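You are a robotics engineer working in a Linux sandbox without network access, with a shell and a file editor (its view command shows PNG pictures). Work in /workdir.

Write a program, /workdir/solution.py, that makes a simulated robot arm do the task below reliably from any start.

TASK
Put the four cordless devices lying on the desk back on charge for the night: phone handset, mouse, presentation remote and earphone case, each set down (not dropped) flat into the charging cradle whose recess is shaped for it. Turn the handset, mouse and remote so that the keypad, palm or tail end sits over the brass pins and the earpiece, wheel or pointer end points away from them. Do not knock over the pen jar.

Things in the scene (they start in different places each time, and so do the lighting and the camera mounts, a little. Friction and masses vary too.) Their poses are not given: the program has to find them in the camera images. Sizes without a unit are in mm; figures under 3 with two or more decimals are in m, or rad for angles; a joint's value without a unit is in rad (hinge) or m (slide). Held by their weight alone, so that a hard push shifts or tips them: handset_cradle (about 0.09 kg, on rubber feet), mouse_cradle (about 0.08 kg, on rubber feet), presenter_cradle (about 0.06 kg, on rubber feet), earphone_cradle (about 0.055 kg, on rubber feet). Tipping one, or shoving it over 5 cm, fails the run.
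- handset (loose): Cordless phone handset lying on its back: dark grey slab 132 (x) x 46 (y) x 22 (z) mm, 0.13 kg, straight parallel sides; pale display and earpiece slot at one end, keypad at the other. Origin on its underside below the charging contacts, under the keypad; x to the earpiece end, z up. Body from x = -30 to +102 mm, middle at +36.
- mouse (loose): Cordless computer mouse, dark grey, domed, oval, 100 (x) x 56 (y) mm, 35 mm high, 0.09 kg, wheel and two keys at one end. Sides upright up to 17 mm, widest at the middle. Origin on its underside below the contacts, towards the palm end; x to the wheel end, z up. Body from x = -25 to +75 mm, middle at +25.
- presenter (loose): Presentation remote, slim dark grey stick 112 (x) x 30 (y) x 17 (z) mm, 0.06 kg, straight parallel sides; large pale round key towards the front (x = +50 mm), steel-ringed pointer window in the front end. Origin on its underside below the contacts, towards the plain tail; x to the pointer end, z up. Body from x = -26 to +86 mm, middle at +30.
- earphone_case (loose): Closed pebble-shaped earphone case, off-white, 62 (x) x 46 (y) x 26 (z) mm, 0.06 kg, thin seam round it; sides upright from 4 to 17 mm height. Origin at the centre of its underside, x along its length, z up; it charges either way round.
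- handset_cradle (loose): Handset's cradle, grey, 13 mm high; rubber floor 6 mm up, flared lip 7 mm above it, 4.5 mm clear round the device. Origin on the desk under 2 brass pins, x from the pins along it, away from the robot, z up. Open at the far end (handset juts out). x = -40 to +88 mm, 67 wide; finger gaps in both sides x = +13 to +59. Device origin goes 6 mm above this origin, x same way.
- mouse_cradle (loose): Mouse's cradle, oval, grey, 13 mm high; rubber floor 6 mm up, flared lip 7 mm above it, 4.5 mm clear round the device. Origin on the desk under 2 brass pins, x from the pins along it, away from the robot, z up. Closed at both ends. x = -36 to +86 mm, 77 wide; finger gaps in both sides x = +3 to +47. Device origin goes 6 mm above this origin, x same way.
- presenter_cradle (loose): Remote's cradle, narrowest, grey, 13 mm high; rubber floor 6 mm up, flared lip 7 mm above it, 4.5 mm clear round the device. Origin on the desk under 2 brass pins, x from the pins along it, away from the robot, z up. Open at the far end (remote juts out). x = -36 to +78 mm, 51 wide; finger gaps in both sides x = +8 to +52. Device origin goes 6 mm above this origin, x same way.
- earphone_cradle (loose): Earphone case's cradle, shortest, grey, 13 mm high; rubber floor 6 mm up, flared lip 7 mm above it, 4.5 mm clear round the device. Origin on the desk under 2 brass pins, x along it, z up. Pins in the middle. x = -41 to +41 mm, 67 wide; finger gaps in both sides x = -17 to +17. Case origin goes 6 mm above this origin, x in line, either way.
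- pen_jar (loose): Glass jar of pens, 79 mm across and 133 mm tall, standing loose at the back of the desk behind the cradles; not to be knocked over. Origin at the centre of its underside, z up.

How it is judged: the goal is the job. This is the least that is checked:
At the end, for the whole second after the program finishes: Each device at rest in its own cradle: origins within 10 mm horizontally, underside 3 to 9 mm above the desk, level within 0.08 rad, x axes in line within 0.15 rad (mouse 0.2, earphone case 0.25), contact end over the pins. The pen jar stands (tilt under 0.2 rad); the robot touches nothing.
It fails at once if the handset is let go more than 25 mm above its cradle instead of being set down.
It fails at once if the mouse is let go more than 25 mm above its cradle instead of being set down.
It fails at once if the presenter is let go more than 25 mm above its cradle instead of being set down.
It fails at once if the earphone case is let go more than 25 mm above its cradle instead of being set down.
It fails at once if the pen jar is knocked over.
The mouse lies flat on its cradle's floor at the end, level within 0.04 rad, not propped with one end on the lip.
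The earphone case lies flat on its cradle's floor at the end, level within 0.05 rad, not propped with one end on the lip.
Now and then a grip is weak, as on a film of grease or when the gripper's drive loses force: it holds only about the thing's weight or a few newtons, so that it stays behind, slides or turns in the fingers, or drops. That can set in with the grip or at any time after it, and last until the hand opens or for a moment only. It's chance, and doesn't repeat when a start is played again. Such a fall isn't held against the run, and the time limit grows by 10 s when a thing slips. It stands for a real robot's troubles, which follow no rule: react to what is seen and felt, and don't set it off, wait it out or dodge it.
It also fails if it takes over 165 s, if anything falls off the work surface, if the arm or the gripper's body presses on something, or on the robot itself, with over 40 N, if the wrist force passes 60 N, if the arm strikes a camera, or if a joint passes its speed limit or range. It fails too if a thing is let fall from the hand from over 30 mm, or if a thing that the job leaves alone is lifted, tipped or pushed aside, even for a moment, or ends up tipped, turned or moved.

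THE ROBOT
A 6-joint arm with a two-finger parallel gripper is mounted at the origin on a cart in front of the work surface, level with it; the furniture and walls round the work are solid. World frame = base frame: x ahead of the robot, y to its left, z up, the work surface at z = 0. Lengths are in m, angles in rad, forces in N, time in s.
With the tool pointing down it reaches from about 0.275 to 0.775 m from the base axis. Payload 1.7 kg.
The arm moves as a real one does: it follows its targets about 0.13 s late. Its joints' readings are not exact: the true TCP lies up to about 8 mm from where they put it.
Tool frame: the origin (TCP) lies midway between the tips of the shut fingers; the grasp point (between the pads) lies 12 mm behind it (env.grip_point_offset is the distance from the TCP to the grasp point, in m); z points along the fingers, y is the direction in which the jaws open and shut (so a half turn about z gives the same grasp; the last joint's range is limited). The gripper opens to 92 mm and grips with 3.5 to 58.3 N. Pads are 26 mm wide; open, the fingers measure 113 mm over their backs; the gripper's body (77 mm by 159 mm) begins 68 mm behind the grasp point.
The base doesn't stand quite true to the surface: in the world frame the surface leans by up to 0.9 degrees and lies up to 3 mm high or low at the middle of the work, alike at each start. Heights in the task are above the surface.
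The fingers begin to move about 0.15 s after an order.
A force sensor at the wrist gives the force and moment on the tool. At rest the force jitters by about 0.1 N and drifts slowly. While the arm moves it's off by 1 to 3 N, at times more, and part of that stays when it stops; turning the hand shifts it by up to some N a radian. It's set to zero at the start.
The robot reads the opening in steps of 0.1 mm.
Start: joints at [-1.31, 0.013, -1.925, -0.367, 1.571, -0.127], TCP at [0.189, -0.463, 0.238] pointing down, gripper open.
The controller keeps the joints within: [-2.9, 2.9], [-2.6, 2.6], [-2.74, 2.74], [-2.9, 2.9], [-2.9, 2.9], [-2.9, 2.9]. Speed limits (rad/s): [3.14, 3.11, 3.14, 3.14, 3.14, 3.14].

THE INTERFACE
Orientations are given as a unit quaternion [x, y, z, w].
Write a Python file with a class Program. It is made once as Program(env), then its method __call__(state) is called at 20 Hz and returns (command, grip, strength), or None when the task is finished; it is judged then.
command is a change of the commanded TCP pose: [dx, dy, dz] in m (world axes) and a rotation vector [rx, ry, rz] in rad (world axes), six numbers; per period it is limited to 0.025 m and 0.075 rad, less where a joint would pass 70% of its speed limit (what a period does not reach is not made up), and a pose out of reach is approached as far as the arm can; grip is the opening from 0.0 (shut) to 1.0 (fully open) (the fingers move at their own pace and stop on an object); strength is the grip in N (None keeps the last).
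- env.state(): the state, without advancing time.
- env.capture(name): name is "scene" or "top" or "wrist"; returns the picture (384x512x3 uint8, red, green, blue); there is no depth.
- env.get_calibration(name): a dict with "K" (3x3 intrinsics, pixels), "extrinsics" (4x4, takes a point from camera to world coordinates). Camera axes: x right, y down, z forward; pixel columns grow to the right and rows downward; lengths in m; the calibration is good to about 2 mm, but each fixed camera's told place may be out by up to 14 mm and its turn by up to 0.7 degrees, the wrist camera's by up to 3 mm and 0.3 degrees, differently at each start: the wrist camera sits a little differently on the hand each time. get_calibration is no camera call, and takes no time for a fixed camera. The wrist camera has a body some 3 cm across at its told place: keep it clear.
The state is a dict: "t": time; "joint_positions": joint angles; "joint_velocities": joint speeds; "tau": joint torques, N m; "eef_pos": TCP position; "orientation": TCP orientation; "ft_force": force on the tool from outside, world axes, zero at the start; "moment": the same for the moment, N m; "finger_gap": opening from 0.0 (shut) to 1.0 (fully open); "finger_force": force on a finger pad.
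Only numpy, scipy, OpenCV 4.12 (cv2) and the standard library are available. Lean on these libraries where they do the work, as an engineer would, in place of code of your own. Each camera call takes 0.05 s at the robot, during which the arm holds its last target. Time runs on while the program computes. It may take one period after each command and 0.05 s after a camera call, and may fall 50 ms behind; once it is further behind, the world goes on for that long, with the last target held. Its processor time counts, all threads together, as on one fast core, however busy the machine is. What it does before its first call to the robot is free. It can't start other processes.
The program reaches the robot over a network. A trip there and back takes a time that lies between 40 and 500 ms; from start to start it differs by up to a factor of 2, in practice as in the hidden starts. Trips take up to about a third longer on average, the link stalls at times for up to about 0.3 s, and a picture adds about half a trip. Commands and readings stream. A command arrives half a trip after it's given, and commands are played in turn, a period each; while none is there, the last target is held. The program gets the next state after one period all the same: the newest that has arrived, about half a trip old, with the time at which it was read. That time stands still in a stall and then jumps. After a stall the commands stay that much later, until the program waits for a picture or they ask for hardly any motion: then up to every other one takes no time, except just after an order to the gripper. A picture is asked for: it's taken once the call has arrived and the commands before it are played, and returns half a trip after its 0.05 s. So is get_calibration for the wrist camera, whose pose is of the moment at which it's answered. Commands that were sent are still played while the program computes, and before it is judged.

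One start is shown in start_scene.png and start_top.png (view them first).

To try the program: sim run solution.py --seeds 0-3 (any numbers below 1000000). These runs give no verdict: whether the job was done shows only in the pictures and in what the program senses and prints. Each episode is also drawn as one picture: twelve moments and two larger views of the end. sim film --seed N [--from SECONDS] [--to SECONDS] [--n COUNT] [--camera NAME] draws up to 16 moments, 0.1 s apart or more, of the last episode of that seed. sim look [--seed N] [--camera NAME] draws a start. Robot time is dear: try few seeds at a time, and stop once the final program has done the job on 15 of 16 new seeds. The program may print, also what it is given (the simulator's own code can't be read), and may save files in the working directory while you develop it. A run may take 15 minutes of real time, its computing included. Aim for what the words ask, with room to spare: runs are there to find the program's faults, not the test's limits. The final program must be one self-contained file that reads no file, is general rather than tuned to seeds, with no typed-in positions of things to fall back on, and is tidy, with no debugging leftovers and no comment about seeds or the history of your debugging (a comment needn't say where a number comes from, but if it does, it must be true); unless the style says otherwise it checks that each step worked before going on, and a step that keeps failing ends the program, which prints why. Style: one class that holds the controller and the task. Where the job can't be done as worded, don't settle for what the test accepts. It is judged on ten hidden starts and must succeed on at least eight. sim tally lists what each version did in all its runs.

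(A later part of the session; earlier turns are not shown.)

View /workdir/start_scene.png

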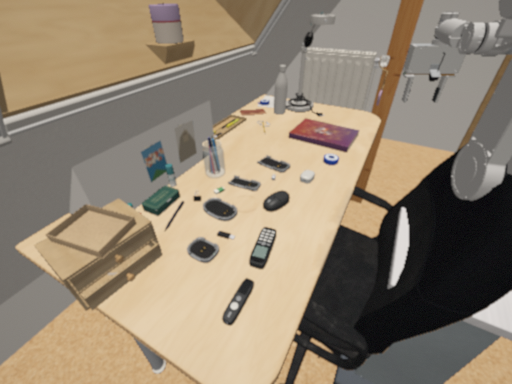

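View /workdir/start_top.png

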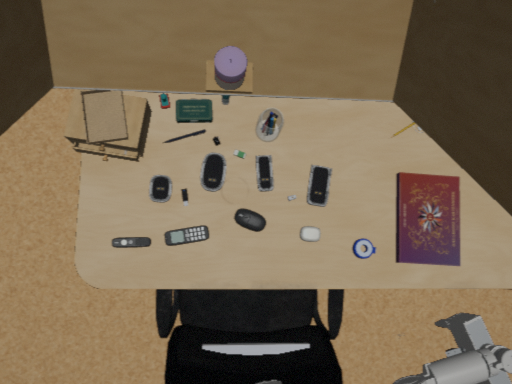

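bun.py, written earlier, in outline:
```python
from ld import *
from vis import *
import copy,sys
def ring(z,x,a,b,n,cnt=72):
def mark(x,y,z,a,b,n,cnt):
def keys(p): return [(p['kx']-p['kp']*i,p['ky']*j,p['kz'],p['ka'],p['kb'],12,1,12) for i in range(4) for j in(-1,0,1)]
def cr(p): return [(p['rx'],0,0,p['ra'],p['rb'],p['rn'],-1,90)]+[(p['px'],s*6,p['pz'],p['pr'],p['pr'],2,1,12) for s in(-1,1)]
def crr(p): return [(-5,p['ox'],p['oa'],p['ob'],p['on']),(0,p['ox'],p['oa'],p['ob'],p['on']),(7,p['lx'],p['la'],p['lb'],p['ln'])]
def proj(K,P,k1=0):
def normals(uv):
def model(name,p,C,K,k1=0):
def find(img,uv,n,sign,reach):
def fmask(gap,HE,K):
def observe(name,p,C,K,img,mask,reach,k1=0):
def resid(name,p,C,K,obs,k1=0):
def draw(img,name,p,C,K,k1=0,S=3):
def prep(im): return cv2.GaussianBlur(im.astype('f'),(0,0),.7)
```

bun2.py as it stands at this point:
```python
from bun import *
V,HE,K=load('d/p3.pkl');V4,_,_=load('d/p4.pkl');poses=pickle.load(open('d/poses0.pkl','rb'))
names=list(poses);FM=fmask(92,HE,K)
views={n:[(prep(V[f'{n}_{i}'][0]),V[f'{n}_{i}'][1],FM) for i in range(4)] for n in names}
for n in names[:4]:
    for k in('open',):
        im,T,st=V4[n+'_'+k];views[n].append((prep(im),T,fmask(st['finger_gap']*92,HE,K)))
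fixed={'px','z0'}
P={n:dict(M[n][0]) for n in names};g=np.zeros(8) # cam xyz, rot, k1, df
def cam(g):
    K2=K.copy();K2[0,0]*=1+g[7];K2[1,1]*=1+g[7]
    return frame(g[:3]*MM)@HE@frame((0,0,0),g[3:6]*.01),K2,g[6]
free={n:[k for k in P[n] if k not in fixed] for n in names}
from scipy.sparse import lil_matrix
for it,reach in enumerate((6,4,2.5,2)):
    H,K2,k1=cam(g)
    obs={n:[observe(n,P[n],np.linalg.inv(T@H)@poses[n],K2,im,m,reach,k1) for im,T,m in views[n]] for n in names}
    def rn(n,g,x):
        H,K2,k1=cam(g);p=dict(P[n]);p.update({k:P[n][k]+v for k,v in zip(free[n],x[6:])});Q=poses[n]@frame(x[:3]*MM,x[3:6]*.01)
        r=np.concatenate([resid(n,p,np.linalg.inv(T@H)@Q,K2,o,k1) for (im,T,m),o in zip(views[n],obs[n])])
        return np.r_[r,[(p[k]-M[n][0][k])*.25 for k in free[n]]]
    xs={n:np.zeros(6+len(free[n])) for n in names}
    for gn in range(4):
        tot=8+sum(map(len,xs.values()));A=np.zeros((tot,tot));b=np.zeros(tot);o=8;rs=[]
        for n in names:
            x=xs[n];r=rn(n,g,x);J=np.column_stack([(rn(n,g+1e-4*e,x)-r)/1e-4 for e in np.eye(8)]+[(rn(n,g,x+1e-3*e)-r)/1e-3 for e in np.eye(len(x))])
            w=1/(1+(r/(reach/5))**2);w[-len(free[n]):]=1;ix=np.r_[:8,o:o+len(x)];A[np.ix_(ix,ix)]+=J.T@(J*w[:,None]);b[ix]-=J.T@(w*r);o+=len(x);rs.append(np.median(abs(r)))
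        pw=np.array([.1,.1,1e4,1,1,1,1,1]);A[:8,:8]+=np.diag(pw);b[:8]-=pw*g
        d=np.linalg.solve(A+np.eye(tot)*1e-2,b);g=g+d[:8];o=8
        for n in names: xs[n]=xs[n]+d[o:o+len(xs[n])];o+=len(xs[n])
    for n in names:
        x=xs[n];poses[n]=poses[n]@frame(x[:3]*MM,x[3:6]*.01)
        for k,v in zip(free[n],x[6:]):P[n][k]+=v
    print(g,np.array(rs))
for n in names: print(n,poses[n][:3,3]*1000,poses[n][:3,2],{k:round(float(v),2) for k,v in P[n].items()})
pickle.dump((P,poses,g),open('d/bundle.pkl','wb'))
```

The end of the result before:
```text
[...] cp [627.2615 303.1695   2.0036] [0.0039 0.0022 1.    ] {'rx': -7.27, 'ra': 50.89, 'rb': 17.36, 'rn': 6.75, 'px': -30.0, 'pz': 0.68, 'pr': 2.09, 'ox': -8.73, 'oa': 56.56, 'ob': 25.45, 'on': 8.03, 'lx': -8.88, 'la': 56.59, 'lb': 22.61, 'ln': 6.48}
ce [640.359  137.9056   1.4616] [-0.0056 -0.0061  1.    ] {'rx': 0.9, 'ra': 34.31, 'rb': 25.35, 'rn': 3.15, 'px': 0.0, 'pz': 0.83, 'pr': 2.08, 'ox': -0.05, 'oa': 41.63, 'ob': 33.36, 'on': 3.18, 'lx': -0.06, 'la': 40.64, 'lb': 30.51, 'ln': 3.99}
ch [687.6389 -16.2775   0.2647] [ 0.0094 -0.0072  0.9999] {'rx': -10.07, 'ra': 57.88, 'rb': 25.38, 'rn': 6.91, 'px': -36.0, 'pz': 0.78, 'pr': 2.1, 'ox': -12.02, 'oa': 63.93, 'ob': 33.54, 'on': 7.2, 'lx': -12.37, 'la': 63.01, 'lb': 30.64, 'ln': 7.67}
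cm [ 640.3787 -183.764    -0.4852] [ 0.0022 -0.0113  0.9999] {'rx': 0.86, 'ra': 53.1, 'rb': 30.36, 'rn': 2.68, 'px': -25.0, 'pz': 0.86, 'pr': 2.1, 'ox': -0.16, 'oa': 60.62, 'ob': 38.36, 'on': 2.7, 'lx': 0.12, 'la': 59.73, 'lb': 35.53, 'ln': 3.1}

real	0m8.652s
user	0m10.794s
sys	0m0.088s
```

```bash
cd /workdir; python3 - <<'E'
s=open('bun2.py').read()
s=s.replace("return np.r_[r,[(p[k]","return np.r_[r,(Q[:2,2]-[.001,-.006])*(4000 if n[0]!='c' else 0),[(p[k]").replace("w[-len(free[n]):]=1","w[-len(free[n])-2:]=1").replace("fixed={'px','z0'}","fixed={'px'}").replace("(6,4,2.5,2)","(6,4,2.5,2,2)").replace("pw=np.array([.1,.1,1e4,1,1,1,1,1])","pw=np.array([.1,.1,1e4,1,1,1,1e9,1e9])")
s+='''
H,K2,k1=cam(g);rows=[]
for n in names[:4]:
    t=[]
    for im,T,m in views[n]:
        o=cv2.resize((255*(im[...,::-1]/255)**.7).astype('uint8'),None,fx=3,fy=3,interpolation=cv2.INTER_CUBIC);C=np.linalg.inv(T@H)@poses[n];draw(o,n,P[n],C,K2)
        c=(proj(K2,transform(C,np.array([[0,0,.01]])))[0]*3).astype(int);t.append(cv2.getRectSubPix(o,(400,500),tuple(map(float,c))))
    rows.append(np.hstack(t))
cv2.imwrite('m.png',np.vstack(rows))
'''
open('bun2.py','w').write(s)
E
python3 bun2.py
```

View /workdir/m.png

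```text
[ 2.3553 -1.8076 -0.     -0.0626  0.5906  0.1371  0.      0.    ] [0.2156 0.2651 0.2556 0.2492 0.2021 0.1305 0.1708 0.161 ]
[ 2.4027 -1.8226 -0.     -0.0787  0.5955  0.1307  0.      0.    ] [0.1722 0.2636 0.2399 0.2043 0.1935 0.1185 0.164  0.1503]
[ 2.3322 -1.855  -0.     -0.058   0.6122  0.122   0.      0.    ] [0.177  0.2478 0.244  0.1953 0.1579 0.1147 0.1336 0.1346]
[ 2.2887 -1.87   -0.     -0.0454  0.6209  0.1188 -0.      0.    ] [0.1761 0.2254 0.2367 0.1882 0.1525 0.1088 0.1232 0.1313]
[ 2.292  -1.8636 -0.     -0.0463  0.6193  0.1199 -0.      0.    ] [0.1758 0.2241 0.2374 0.1855 0.1417 0.1112 0.1297 0.1358]
pres [ 454.958  -309.2699   -8.0794] [ 0.001 -0.006  1.   ] {'n': 4.96, 'z0': 2.85, 'z1': 11.93, 'ta': 54.83, 'tb': 14.24, 'tz': 15.3, 'dx': 20.03, 'dr': 8.24, 'dz': 18.01, 'cx': 1.1, 'cr': 5.76, 'sx': 40.94, 'sa': 5.93, 'sb': 2.42, 'sz': 17.91}
ear [ 483.1356 -154.6428   -7.1253] [ 0.001 -0.006  1.   ] {'n': 3.16, 'z0': 5.7, 'z1': 18.64, 'ma': 30.32, 'mb': 22.27, 'ta': 24.0, 'tb': 16.0}
mouse [497.8295  38.8579  -5.1166] [ 0.001 -0.006  1.   ] {'n': 2.67, 'z0': 4.83, 'z1': 17.65, 'mx': -0.66, 'ma': 47.21, 'mb': 25.86, 'tx': -5.0, 'ta': 28.0, 'tb': 16.0, 'wx': 32.63, 'wz': 32.79, 'wa': 6.76, 'wb': 3.06}
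hand [482.0146 198.5425  -5.7496] [ 0.001 -0.006  1.   ] {'n': 5.96, 'z0': 4.07, 'z1': 16.35, 'ta': 65.62, 'tb': 22.71, 'tz': 19.3, 'dx': 28.16, 'da': 17.98, 'db': 15.98, 'dz': 23.46, 'cx': -1.27, 'cr': 6.27, 'kx': -13.69, 'kp': 11.5, 'ky': 12.47, 'kz': 24.12, 'ka': 3.55, 'kb': 4.9}
cp [627.2514 303.1374   2.429 ] [0.0044 0.0021 1.    ] {'rx': -7.27, 'ra': 50.91, 'rb': 17.36, 'rn': 6.77, 'px': -30.0, 'pz': 0.7, 'pr': 2.09, 'ox': -8.84, 'oa': 56.66, 'ob': 25.41, 'on': 7.87, 'lx': -9.13, 'la': 56.41, 'lb': 23.99, 'ln': 5.1}
ce [640.3527 137.8769   1.9188] [-0.0058 -0.0059  1.    ] {'rx': 0.9, 'ra': 34.31, 'rb': 25.35, 'rn': 3.15, 'px': 0.0, 'pz': 0.81, 'pr': 2.07, 'ox': -0.06, 'oa': 41.63, 'ob': 33.34, 'on': 3.18, 'lx': -0.04, 'la': 40.68, 'lb': 30.51, 'ln': 3.97}
ch [687.6295 -16.3092   0.7342] [ 0.0097 -0.0075  0.9999] {'rx': -10.06, 'ra': 57.88, 'rb': 25.38, 'rn': 6.9, 'px': -36.0, 'pz': 0.76, 'pr': 2.1, 'ox': -12.06, 'oa': 64.11, 'ob': 33.54, 'on': 7.09, 'lx': -12.2, 'la': 63.24, 'lb': 30.79, 'ln': 7.11}
cm [ 640.3788 -183.7931   -0.0137] [ 0.0024 -0.0111  0.9999] {'rx': 0.86, 'ra': 53.1, 'rb': 30.37, 'rn': 2.68, 'px': -25.0, 'pz': 0.87, 'pr': 2.1, 'ox': -0.17, 'oa': 60.63, 'ob': 38.35, 'on': 2.71, 'lx': 0.11, 'la': 59.72, 'lb': 35.51, 'ln': 3.1}
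```

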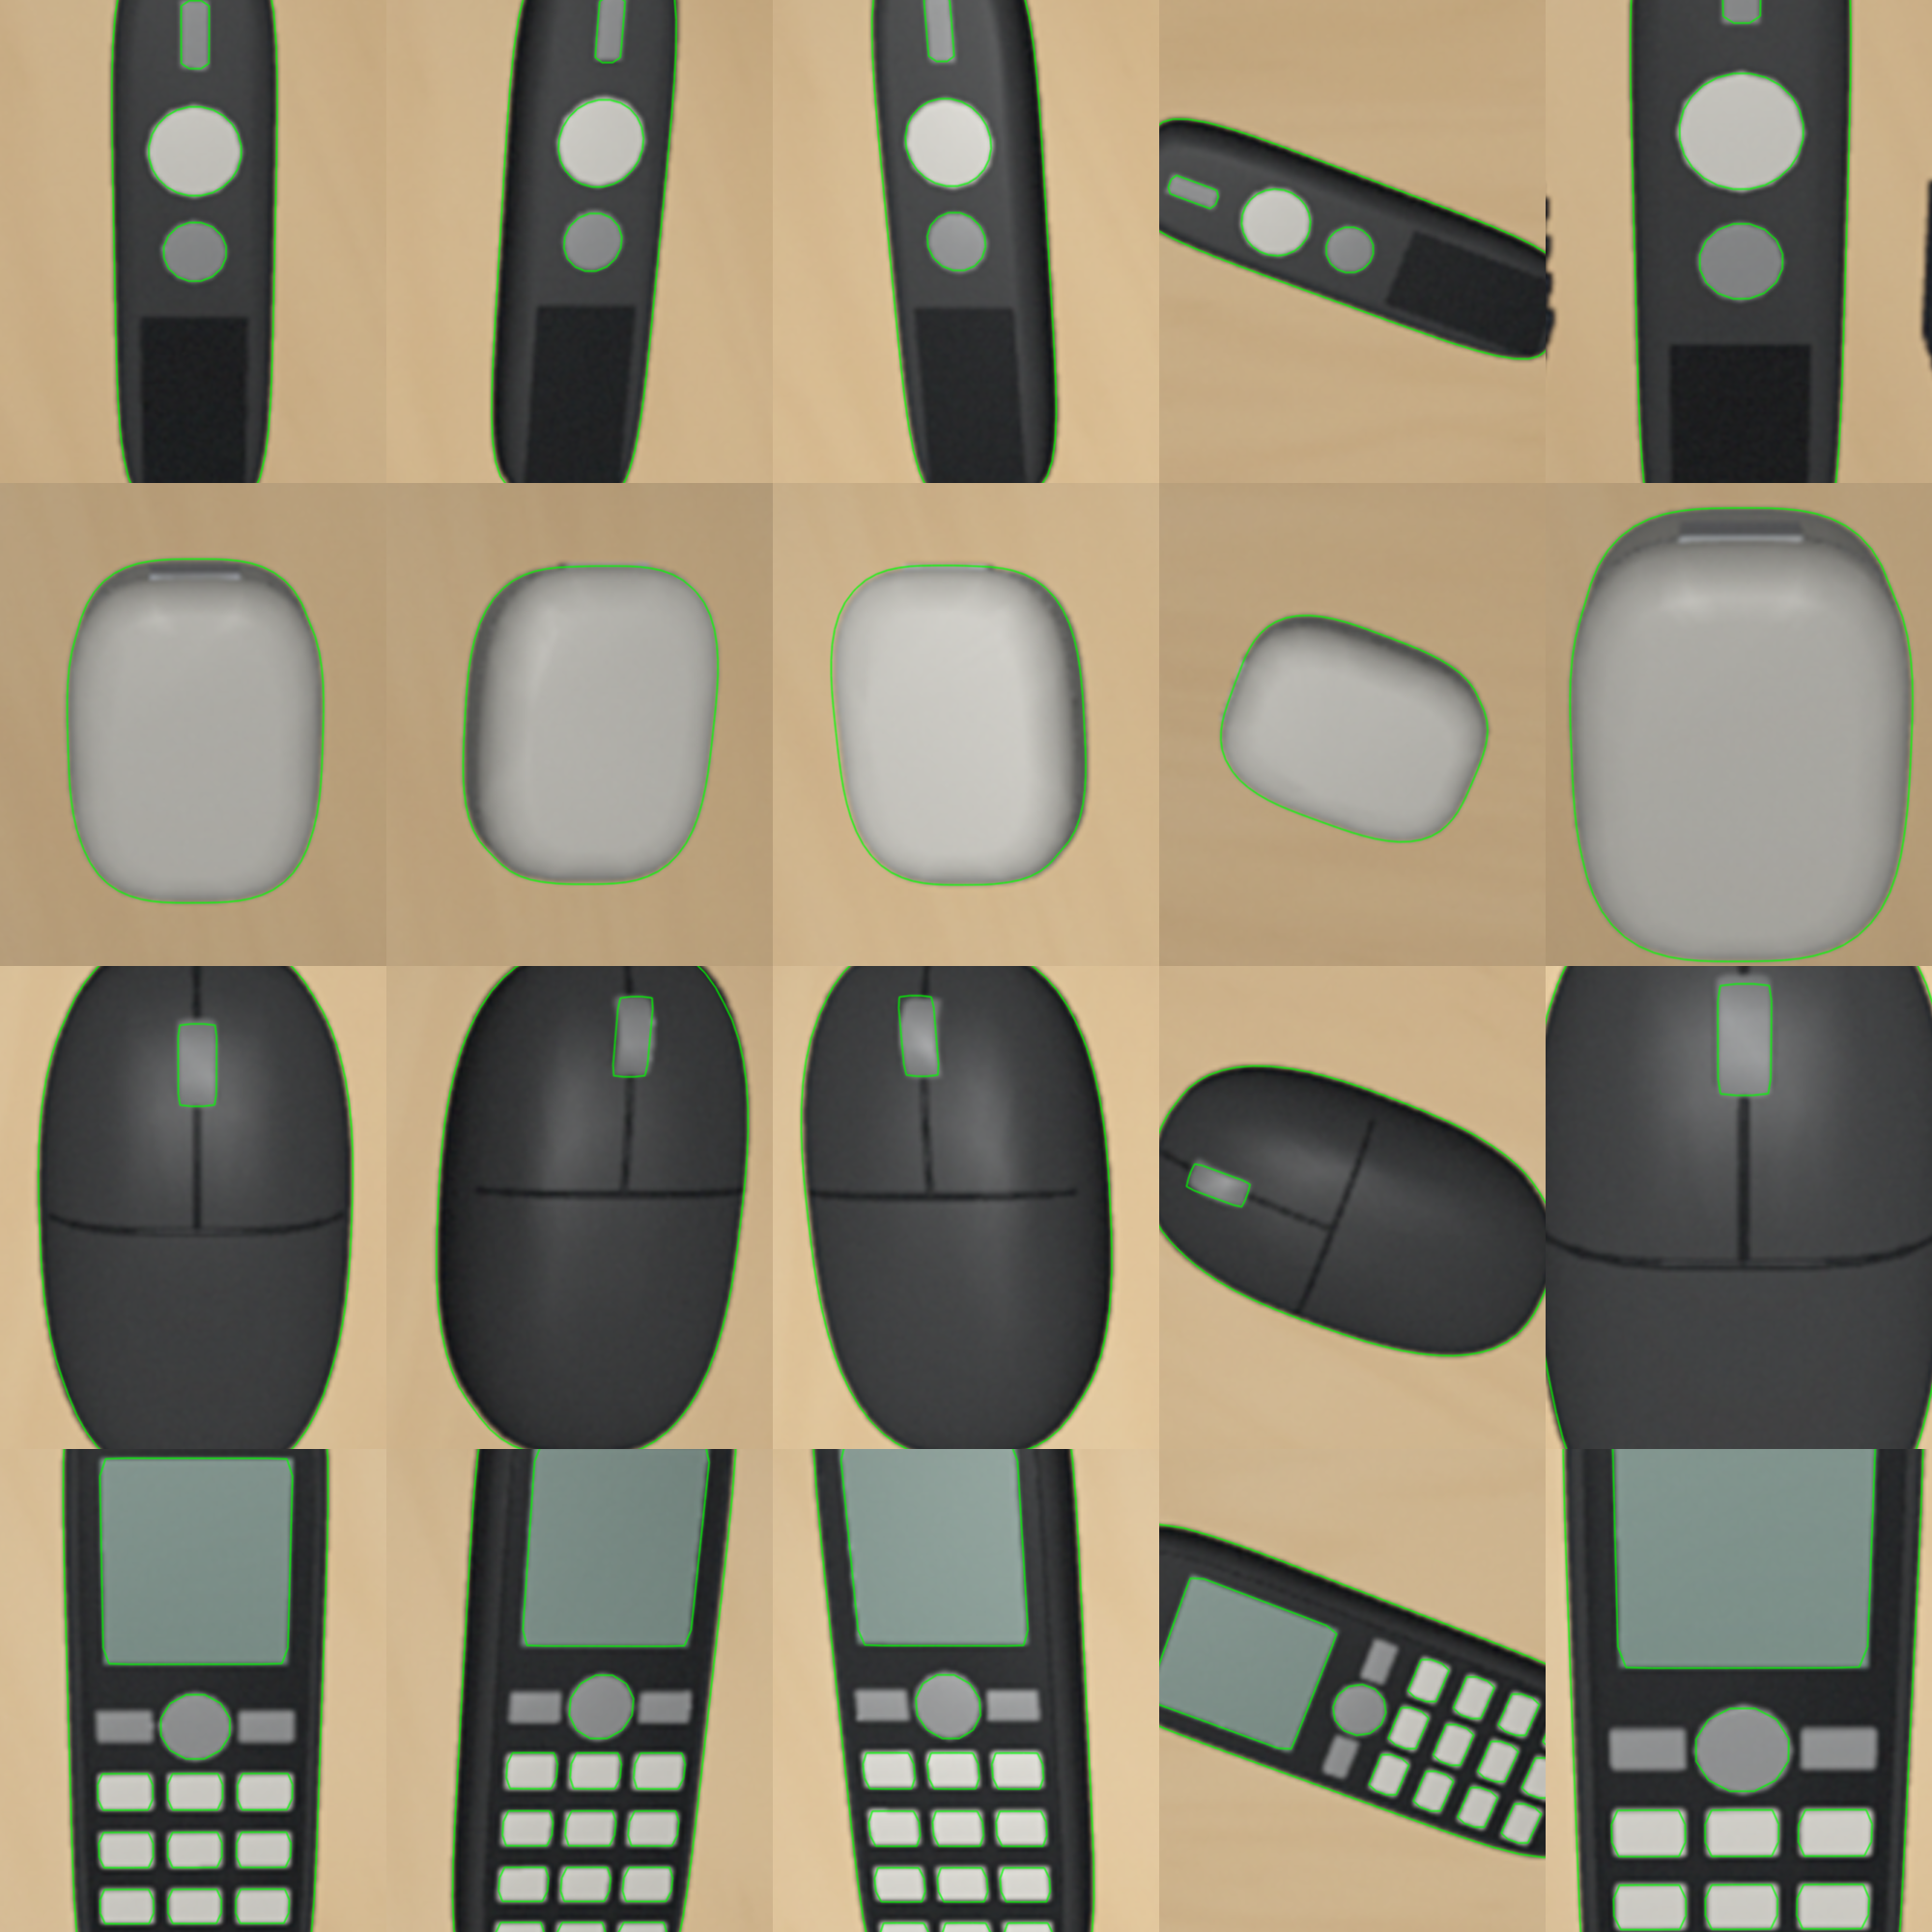

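```bash
cd /workdir; cat > fing.py <<'E'
from bun import *
import glob
P,poses,g=pickle.load(open('d/bundle.pkl','rb'))
V3,HE,K=load('d/p3.pkl');V4,_,_=load('d/p4.pkl');V1,_,_=load('d/p1.pkl')
H0=frame(g[:3]*MM)@HE@frame((0,0,0),g[3:6]*.01)
def lines(q,gap):
    xf,y0,y1,zc,xc=q[:5];out=[]
    for s in(-1,1):
        for a,b,n in (((xf,y0+(y1-y0)*.04,-2),(xf,y1,-52),24),((xf,3.3,0),(xf,y0-.7,0),8),((xc,14,zc),(xc,22,zc),8)):
            a=np.array(a,float);b=np.array(b,float)
            p=np.linspace(a,b,n);p[:,1]=s*(p[:,1]+gap/2);out.append(p*MM)
    return out
def obs(q,gap,H,im,reach):
    o=[];Hi=np.linalg.inv(H)
    for i,p in enumerate(lines(q,gap)):
        uv=proj(K,transform(Hi,p));t=uv[-1]-uv[0];n=np.array([t[1],-t[0]])/np.linalg.norm(t);n*=-np.sign(n[1]);n=np.tile(n,(len(uv),1))
        e,st=find(im,uv,n,np.full(len(uv),-1),reach);o.append((e,n,(st>8)&(uv[:,0]>3)&(uv[:,0]<508)))
    return o
def res(q,gap,H,o):
    Hi=np.linalg.inv(H);return np.concatenate([((proj(K,transform(Hi,p))-e)*n).sum(1)[ok] for p,(e,n,ok) in zip(lines(q,gap),o)])
ims=[V1['touch'],V3['ear_1'],V3['mouse_0']]+[V4[n+k] for n in('pres','ear','mouse','hand') for k in('_open','_lift')]
ims=[(prep(a[0]),a[2]['finger_gap']*92) for a in ims]
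q=np.array([13,8.5,11,-58,13,2.2])
Hq=lambda q:frame((0,0,q[5]*MM))@H0
for reach in(10,5,3,2):
    O=[obs(q,gp,Hq(q),im,reach) for im,gp in ims]
    s=least_squares(lambda q:np.concatenate([res(q,gp,Hq(q),o) for (im,gp),o in zip(ims,O)]),q,loss='cauchy',f_scale=reach/5);q=s.x;print(q,np.median(abs(s.fun)))
print([res(q,gp,Hq(q),o).mean().round(2) for (im,gp),o in zip(ims,O)])
def cal(im,gap=92.04):
    x=np.zeros(6);Hx=lambda x:frame(x[:3]*2*MM)@HE@frame((0,0,0),x[3:]*.004)
    for reach in(14,6,3,2):
        o=obs(q,gap,Hx(x),im,reach);s=least_squares(lambda x:np.r_[res(q,gap,Hx(x),o),x*.5],x,loss='cauchy',f_scale=reach/5);x=s.x
    return x*[2,2,2,.4,.4,.4],(abs(s.fun)<.7).sum(),Hx(x)
tip=transform(np.linalg.inv(Hq(q)),np.array([[0,0,0],[0,0,.06]]))
for t in list(V3)[2::3]:
    x,n,H=cal(prep(V3[t][0]));print(t,x,n,(transform(H,tip)*1000).ravel())
for f in sorted(glob.glob('d/p2_*')):
    print(cal(prep(load(f)[0]['open'][0]))[:2])
log,tr=pickle.load(open('d/p4.pkl','rb'))
for n,c in(('pres','cp'),('ear','ce'),('mouse','cm'),('hand','ch')):
    t1=V4[n+'_down'][2]['t'];t0=V4[n+'_low'][2]['t'];f0=V4[n+'_low'][2]['ft_force'][2]
    z=[st['eef_pos'][2] for st,p,_ in tr if t0<st['t']<t1 and st['ft_force'][2]-f0>.8][0]
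    print(n,'contact',z*1000,'pred',1000*(poses[c][2,3]+V4[n+'_shut'][1][2,3]-poses[n][2,3]),'end',V4[n+'_down'][1][2,3]*1000)
E
python3 fing.py
```

```text
[  12.0845    9.6664   11.1816 -162.4612   80.3395    0.0653] 0.6944895914182516
[  11.7677    9.8595   11.3727 -162.2885   80.3395   -0.6693] 0.6260023920845411
[  11.6297    9.9689   11.3769 -162.3519   80.3395   -0.9881] 0.601512162615027
[  11.5502   10.0195   11.3835 -162.3625   80.3395   -1.1644] 0.5559207776817701
[np.float64(0.91), np.float64(-0.27), np.float64(-0.55), np.float64(0.0), np.float64(0.33), np.float64(-0.26), np.float64(0.09), np.float64(-0.35), np.float64(0.01), np.float64(-0.23), np.float64(0.19)]
pres_0 [ 1.5738 -0.7833 -1.1171  0.2417  0.2233  0.3193] 68 [-0.2525  0.3087  0.2858 -0.0788  0.1142 60.2853]
pres_3 [ 1.5572 -0.9788 -0.8485  0.2609  0.2653  0.1563] 70 [-0.2348  0.2394  0.5696 -0.0501  0.0417 60.569 ]
ear_2 [ 1.5317 -0.7449 -1.1595  0.2726  0.2086  0.3294] 69 [-0.2442  0.3178  0.2684 -0.0518  0.1166 60.2677]
mouse_1 [ 1.5145 -0.8384 -1.1585  0.2862  0.2466  0.2803] 68 [-0.2382  0.3077  0.2797 -0.0379  0.12   60.279 ]
hand_0 [ 1.5606 -0.8285 -1.1334  0.2557  0.2462  0.3101] 68 [-0.2426  0.3076  0.2803 -0.0605  0.1248 60.2797]
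hand_3 [ 1.5528 -0.9267 -0.9419  0.2722  0.2485  0.1865] 68 [-0.2213  0.252   0.4855 -0.0296  0.0497 60.4848]
cp_2 [ 1.5409 -0.9643 -0.9286  0.2868  0.2664  0.1779] 69 [-0.2091  0.2493  0.51   -0.0087  0.0558 60.5094]
ce_1 [ 1.5247 -1.0124 -0.9392  0.2953  0.2953  0.1781] 69 [-0.2112  0.2528  0.5056 -0.0058  0.076  60.505 ]
ch_0 [ 1.5856 -1.0108 -0.9037  0.2536  0.2924  0.1684] 68 [-0.2185  0.2523  0.508  -0.0382  0.0722 60.5075]
ch_3 [ 1.5424 -0.6879 -1.1289  0.2663  0.172   0.3356] 64 [-0.244   0.3073  0.2946 -0.0554  0.0859 60.2939]
cm_2 [ 1.5492 -0.9582 -0.9277  0.2758  0.263   0.1786] 69 [-0.2187  0.249   0.5023 -0.025   0.0537 60.5017]
(array([ 1.0871,  3.0362, -2.2475,  0.2862, -0.0153,  0.83  ]), np.int64(55))
(array([-0.2861,  2.5307, -3.5   ,  0.3478, -0.3743,  2.1743]), np.int64(51))
(array([  3.0992,   0.1043, -24.2384,   0.0744,  -0.1096,  -0.0467]), np.int64(31))
(array([ -0.3785,   8.6545, -14.6357,   0.0577,  -2.301 ,   6.0455]), np.int64(34))
(array([-0.1592,  2.7373, -0.1798, -1.5615, -1.9842,  0.264 ]), np.int64(45))
(array([ 0.0987, -0.6467,  0.9624,  0.1763, -0.0075, -0.0369]), np.int64(48))
(array([ 0.6127,  1.7016, -0.9889,  0.3097, -0.2382, -0.2528]), np.int64(64))
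(array([ 0.0528,  1.0542, -4.9414,  0.326 ,  0.021 , -0.0019]), np.int64(37))
(array([  7.4323,  18.2186,   8.9414,  -7.8474, -10.0768,   6.2312]), np.int64(36))
(array([ 1.7962,  2.3664, -5.2491,  0.2244,  0.087 ,  0.4027]), np.int64(44))
pres contact 7.868979978128339 pred 9.049739888988531 end 7.495363120711321
ear contact 5.945545677951189 pred 7.60141167813801 end 5.698759253322318
mouse contact 3.2745423182260844 pred 3.711021979783281 end 2.957144136746229
hand contact 3.171193451569073 pred 4.790281464148338 end 2.9671598727780237
```

```bash
cd /workdir; sed -i 's/q=np.array(\[13,8.5,11,-58,13,2.2\])/q=np.array([12.5,8.5,10.7,-76,12.5,2.2])/; s/xf,y0,y1,zc,xc=q\[:5\]/xf,y0,y1,zc,xc=q[:5];xc=xf/; s/(xf,y1,-52)/(xf,y1,-72)/; s/((xc,14,zc),(xc,22,zc),8)/((xc,13,zc),(xc,28,zc),12)/; s/for reach in(10,5,3,2)/for reach in(6,4,3,2,2)/; s/in(14,6,3,2)/in(8,5,3,2)/' fing.py; cat >> fing.py <<'E'
t=[]
for im,gp in (ims[0],ims[1],ims[5]):
    o=cv2.resize((255*(im[...,::-1]/255)**.7).astype('uint8'),None,fx=3,fy=3,interpolation=cv2.INTER_CUBIC)
    for p in lines(q,gp):
        for u in proj(K,transform(np.linalg.inv(Hq(q)),p)): cv2.circle(o,tuple(((u+.5)*3-.5).round().astype(int).tolist()),1,(0,255,0),-1)
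    t.append(o[660:])
cv2.imwrite('m.png',np.vstack(t))
E
python3 fing.py
```

View /workdir/m.png

```text
[ 11.8493   9.737   12.0568 -78.4079  12.1899  -0.4871] 0.5168217297536827
[ 11.9563   9.6378  12.1897 -78.2713  12.1896  -0.2161] 0.46034174034021835
[ 12.1784   9.6266  12.159  -78.0168  12.345    0.3129] 0.33456087918111765
[ 12.3984   9.6421  12.0836 -77.756   12.3474   0.8449] 0.19366410530675837
[ 12.4241   9.639   12.0623 -77.7241  12.3474   0.9085] 0.17859830654056166
[np.float64(0.57), np.float64(0.42), np.float64(0.19), np.float64(0.46), np.float64(0.48), np.float64(0.44), np.float64(0.43), np.float64(0.48), np.float64(0.55), np.float64(0.46), np.float64(0.55)]
pres_0 [ 3.0531 -0.8091  0.2367 -0.3674  0.251   0.3315] 68 [ 0.2379  0.3325 -0.9223  0.0462  0.1554 59.0772]
pres_3 [ 2.9876 -1.1668  0.3288 -0.3026  0.4     0.1752] 70 [ 0.2801  0.2897 -0.7804  0.1266  0.1725 59.2193]
ear_2 [ 3.2203 -0.9237  0.4731 -0.4997  0.3088  0.3018] 72 [ 0.1927  0.3294 -0.7938 -0.0786  0.1806 59.2054]
mouse_1 [ 3.1448 -0.9278  0.3968 -0.4399  0.2934  0.2502] 70 [ 0.2143  0.315  -0.8212 -0.0212  0.1488 59.1781]
hand_0 [ 3.2125 -0.8884  0.4317 -0.4887  0.2812  0.2947] 70 [ 0.2027  0.3182 -0.8257 -0.062   0.1524 59.1735]
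hand_3 [ 3.1338 -1.0589  0.4577 -0.4096  0.3513  0.2131] 72 [ 0.253   0.2987 -0.7369  0.0355  0.1598 59.2625]
cp_2 [ 3.138  -1.0785  0.4936 -0.4051  0.3448  0.1751] 63 [ 0.265   0.2799 -0.6971  0.0501  0.1309 59.3023]
ce_1 [ 3.1544 -1.0248  0.4124 -0.4118  0.3346  0.219 ] 60 [ 0.27    0.3011 -0.7837  0.0512  0.1535 59.2157]
ch_0 [ 3.1307 -1.1905  0.5426 -0.4032  0.4017  0.1394] 66 [ 0.2618  0.2802 -0.6476  0.0479  0.158  59.3519]
ch_3 [ 3.1957 -0.8305  0.4794 -0.4833  0.2546  0.3164] 62 [ 0.1941  0.322  -0.7732 -0.0672  0.1444 59.226 ]
cm_2 [ 3.1362 -1.1152  0.49   -0.4119  0.3728  0.185 ] 71 [ 0.2523  0.2895 -0.7069  0.0333  0.1582 59.2926]
(array([ 2.4916,  3.106 , -1.1512, -0.2274, -0.0751,  0.8069]), np.int64(51))
(array([ 1.2914,  2.5834, -2.2322, -0.3018, -0.3626,  2.2137]), np.int64(56))
(array([  4.0544,   8.5461, -10.172 ,  -0.7033,  -2.4426,   5.9857]), np.int64(41))
(array([ 0.7275,  0.178 , -3.5358, -0.1753,  0.1411,  0.2221]), np.int64(48))
(array([-0.3157,  0.203 , -2.1936, -0.6165, -0.3141,  0.0342]), np.int64(53))
(array([ 1.3623, -0.8087,  1.7169, -0.2291,  0.1492,  0.0326]), np.int64(54))
(array([ 2.1215,  1.6653,  0.25  , -0.3027, -0.1874, -0.1976]), np.int64(68))
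(array([ 0.7251,  7.4437,  3.8559, -0.0885, -1.6344,  4.9044]), np.int64(45))
(array([ 1.8055, -0.8324,  0.5435, -0.6493, -0.0668, -0.1141]), np.int64(48))
(array([ 3.3901,  1.73  , -2.3176, -0.4637,  0.2165, -0.1534]), np.int64(54))
pres contact 7.868979978128339 pred 9.049739888988531 end 7.495363120711321
ear contact 5.945545677951189 pred 7.60141167813801 end 5.698759253322318
mouse contact 3.2745423182260844 pred 3.711021979783281 end 2.957144136746229
hand contact 3.171193451569073 pred 4.790281464148338 end 2.9671598727780237
```

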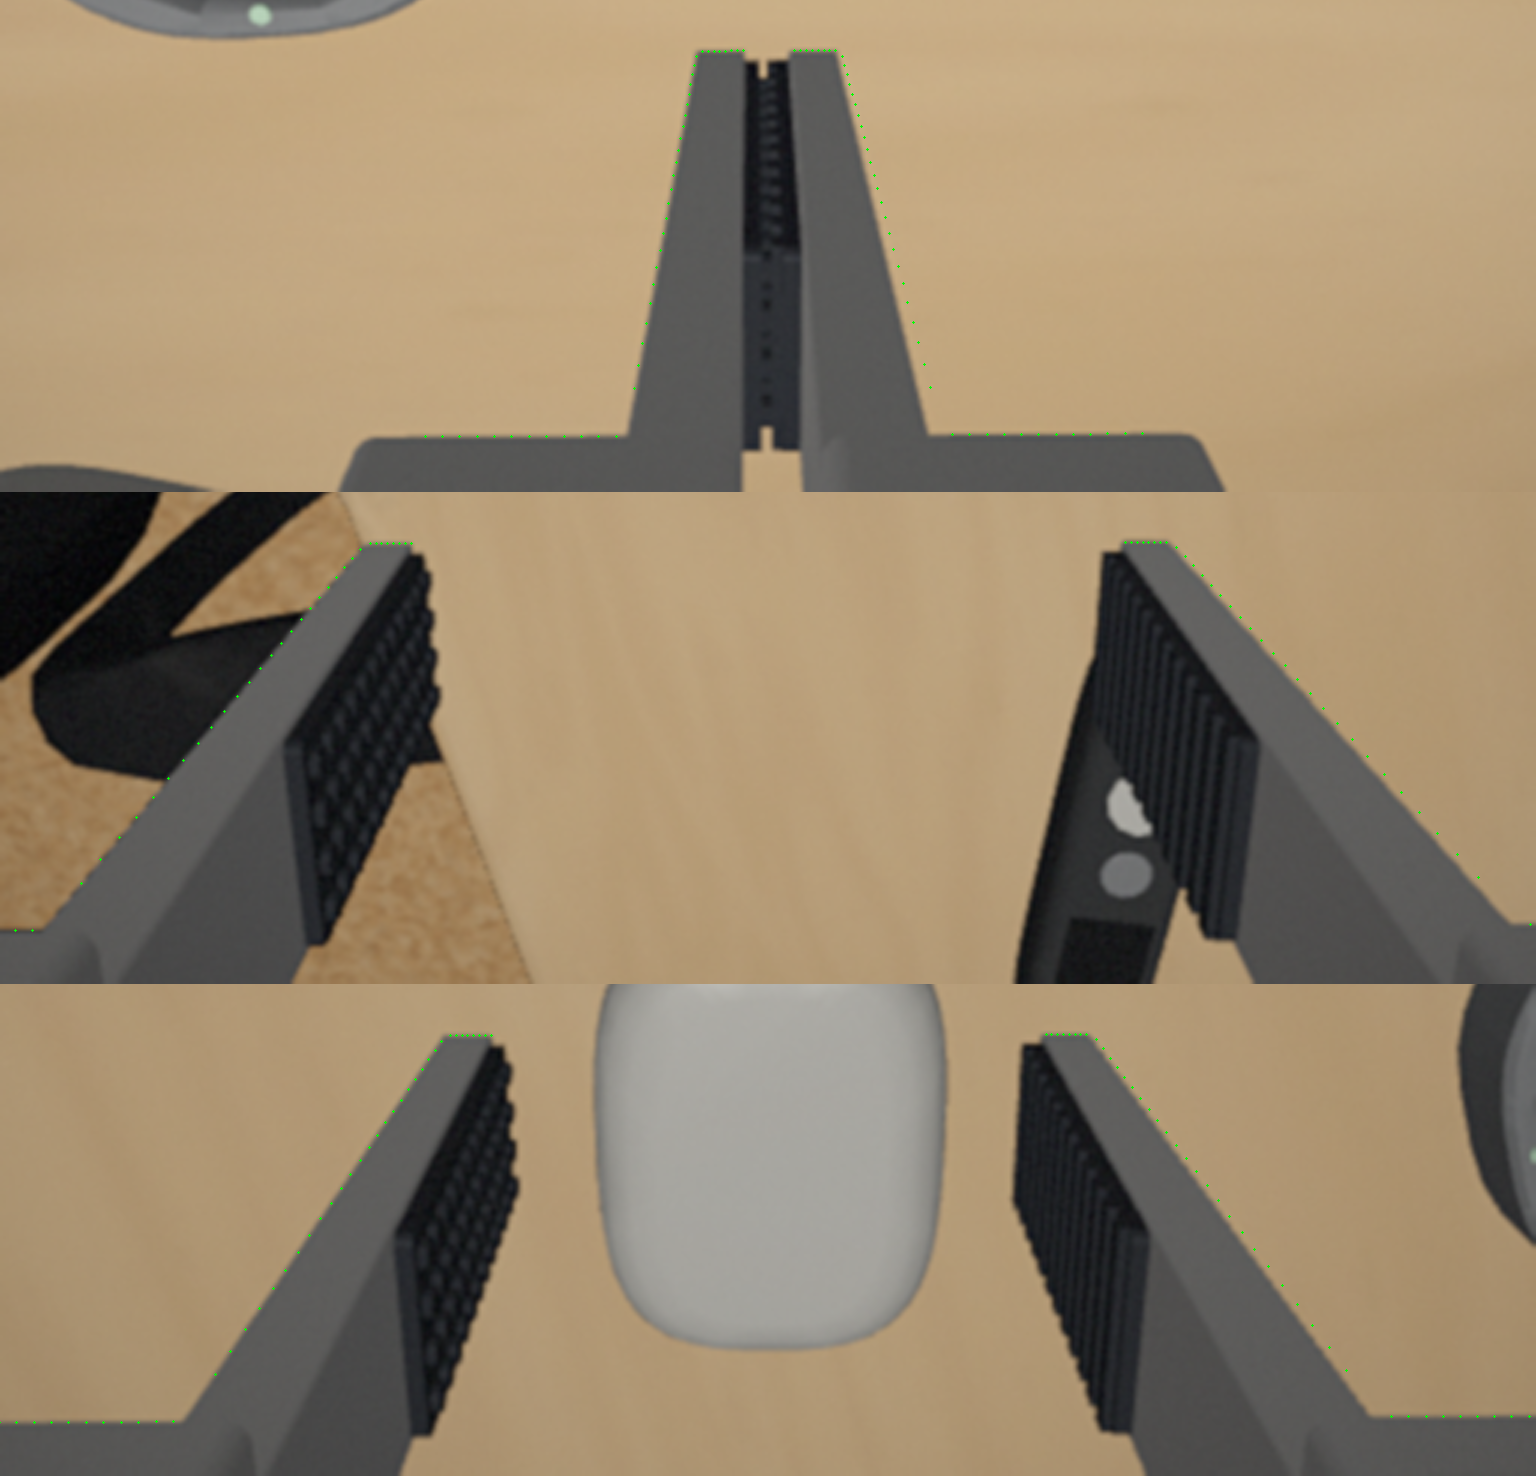

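```bash
cd /workdir; sed -i 's/q=np.array(\[12.5,8.5,10.7,-76,12.5,2.2\])/q=np.array([12.5,8.8,11,-77,12.5,2.0,0,0,0])/; s/^Hq=.*/Hq=lambda q:frame((0,q[6]*MM,q[5]*MM))@H0@frame((0,0,0),(0,q[7]*.01,q[8]*.01))/; s/in(6,4,3,2,2)/in(8,8,5,3,2,2)/' fing.py; python3 fing.py | head -30
```

```text
[ 12.7024   9.2838  11.4403 -77.4234   8.7531   1.5395   0.832   -0.2611   0.1054] 0.11127829862575125
[ 12.7129   9.2782  11.4409 -77.4139 249.7367   1.5674   0.8007  -0.2444   0.0959] 0.08314826352023832
[ 12.7034   9.285   11.4443 -77.4275 -12.4523   1.5477   0.8019  -0.2458   0.0906] 0.08275798641738384
[ 12.7019   9.2832  11.4462 -77.4232  68.3669   1.5515   0.7984  -0.2456   0.088 ] 0.08067708444626036
[ 12.7011   9.2857  11.4444 -77.4138 173.4859   1.56     0.7938  -0.2433   0.087 ] 0.07728192189138254
[  12.6982    9.2835   11.4487  -77.4192 1510.3194    1.551     0.8068   -0.2512    0.0901] 0.07692989071681855
[np.float64(0.07), np.float64(-0.14), np.float64(-0.04), np.float64(-0.01), np.float64(-0.09), np.float64(-0.02), np.float64(-0.03), np.float64(0.01), np.float64(0.05), np.float64(0.01), np.float64(0.05)]
pres_0 [ 2.3843 -0.7975  1.1928 -0.0824  0.2509  0.3339] 69 [ 0.0316  0.0122 -0.3857  0.01   -0.0346 59.6143]
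pres_3 [ 2.2187 -1.1689  1.2399  0.0605  0.3781  0.1084] 70 [ 0.0993 -0.0615 -0.2257  0.163  -0.0728 59.7742]
ear_2 [ 2.528  -0.8922  1.4348 -0.2022  0.2945  0.2985] 72 [-0.0167  0.0055 -0.2406 -0.1103 -0.0222 59.7593]
mouse_1 [ 2.3823 -0.9007  1.2273 -0.0829  0.2746  0.2414] 70 [ 0.0301 -0.0192 -0.3517  0.008  -0.0679 59.6483]
hand_0 [ 2.3776 -0.9     1.1756 -0.0735  0.2878  0.2785] 70 [ 0.0401 -0.0073 -0.3963  0.0237 -0.0422 59.6037]
hand_3 [ 2.3751 -1.1023  1.3863 -0.0615  0.3729  0.1821] 71 [ 0.0585 -0.0282 -0.1772  0.0491 -0.0301 59.8228]
cp_2 [ 2.4391 -1.0274  1.3832 -0.0983  0.3382  0.2091] 63 [ 0.0628 -0.0234 -0.2093  0.0314 -0.0408 59.7907]
ce_1 [ 2.2587 -1.0131  1.0675  0.0578  0.296   0.1482] 61 [ 0.1341 -0.0636 -0.3989  0.1962 -0.1155 59.6011]
ch_0 [ 2.4062 -1.0359  1.3615 -0.0757  0.3354  0.1876] 63 [ 0.0666 -0.0298 -0.2126  0.0487 -0.0524 59.7874]
ch_3 [ 2.4391 -0.8575  1.2761 -0.1215  0.2878  0.3352] 61 [ 0.0236  0.0168 -0.3345 -0.0216 -0.0086 59.6655]
cm_2 [ 2.3808 -1.0901  1.3588 -0.0635  0.3748  0.2042] 71 [ 0.0606 -0.0197 -0.2064  0.0501 -0.0169 59.7935]
(array([ 1.8005,  3.1103, -0.2451,  0.064 , -0.0837,  0.8162]), np.int64(52))
(array([ 0.6035,  2.5244, -1.1882, -0.0125, -0.3754,  2.155 ]), np.int64(59))
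(array([  3.1845,   6.7586, -12.9843,  -0.0335,  -1.7937,   5.0238]), np.int64(36))
(array([ 0.0726,  0.2426, -2.4965,  0.1025,  0.1091,  0.2312]), np.int64(48))
(array([-0.9985,  0.6949, -1.7901, -0.293 , -0.4274,  0.4433]), np.int64(52))
(array([ 0.6983, -0.7815,  2.7913,  0.0471,  0.1068, -0.0123]), np.int64(54))
(array([ 1.4001,  1.6974,  1.2074,  0.0222, -0.2139, -0.1947]), np.int64(68))
(array([ 0.1152,  7.3497,  4.7736,  0.1633, -1.6661,  4.8151]), np.int64(45))
(array([ 1.0537, -0.8436,  1.5268, -0.2986, -0.0717, -0.1613]), np.int64(48))
(array([ 2.6314,  1.8232, -1.2654, -0.1292,  0.1822, -0.0843]), np.int64(54))
pres contact 7.868979978128339 pred 9.049739888988531 end 7.495363120711321
ear contact 5.945545677951189 pred 7.60141167813801 end 5.698759253322318
```

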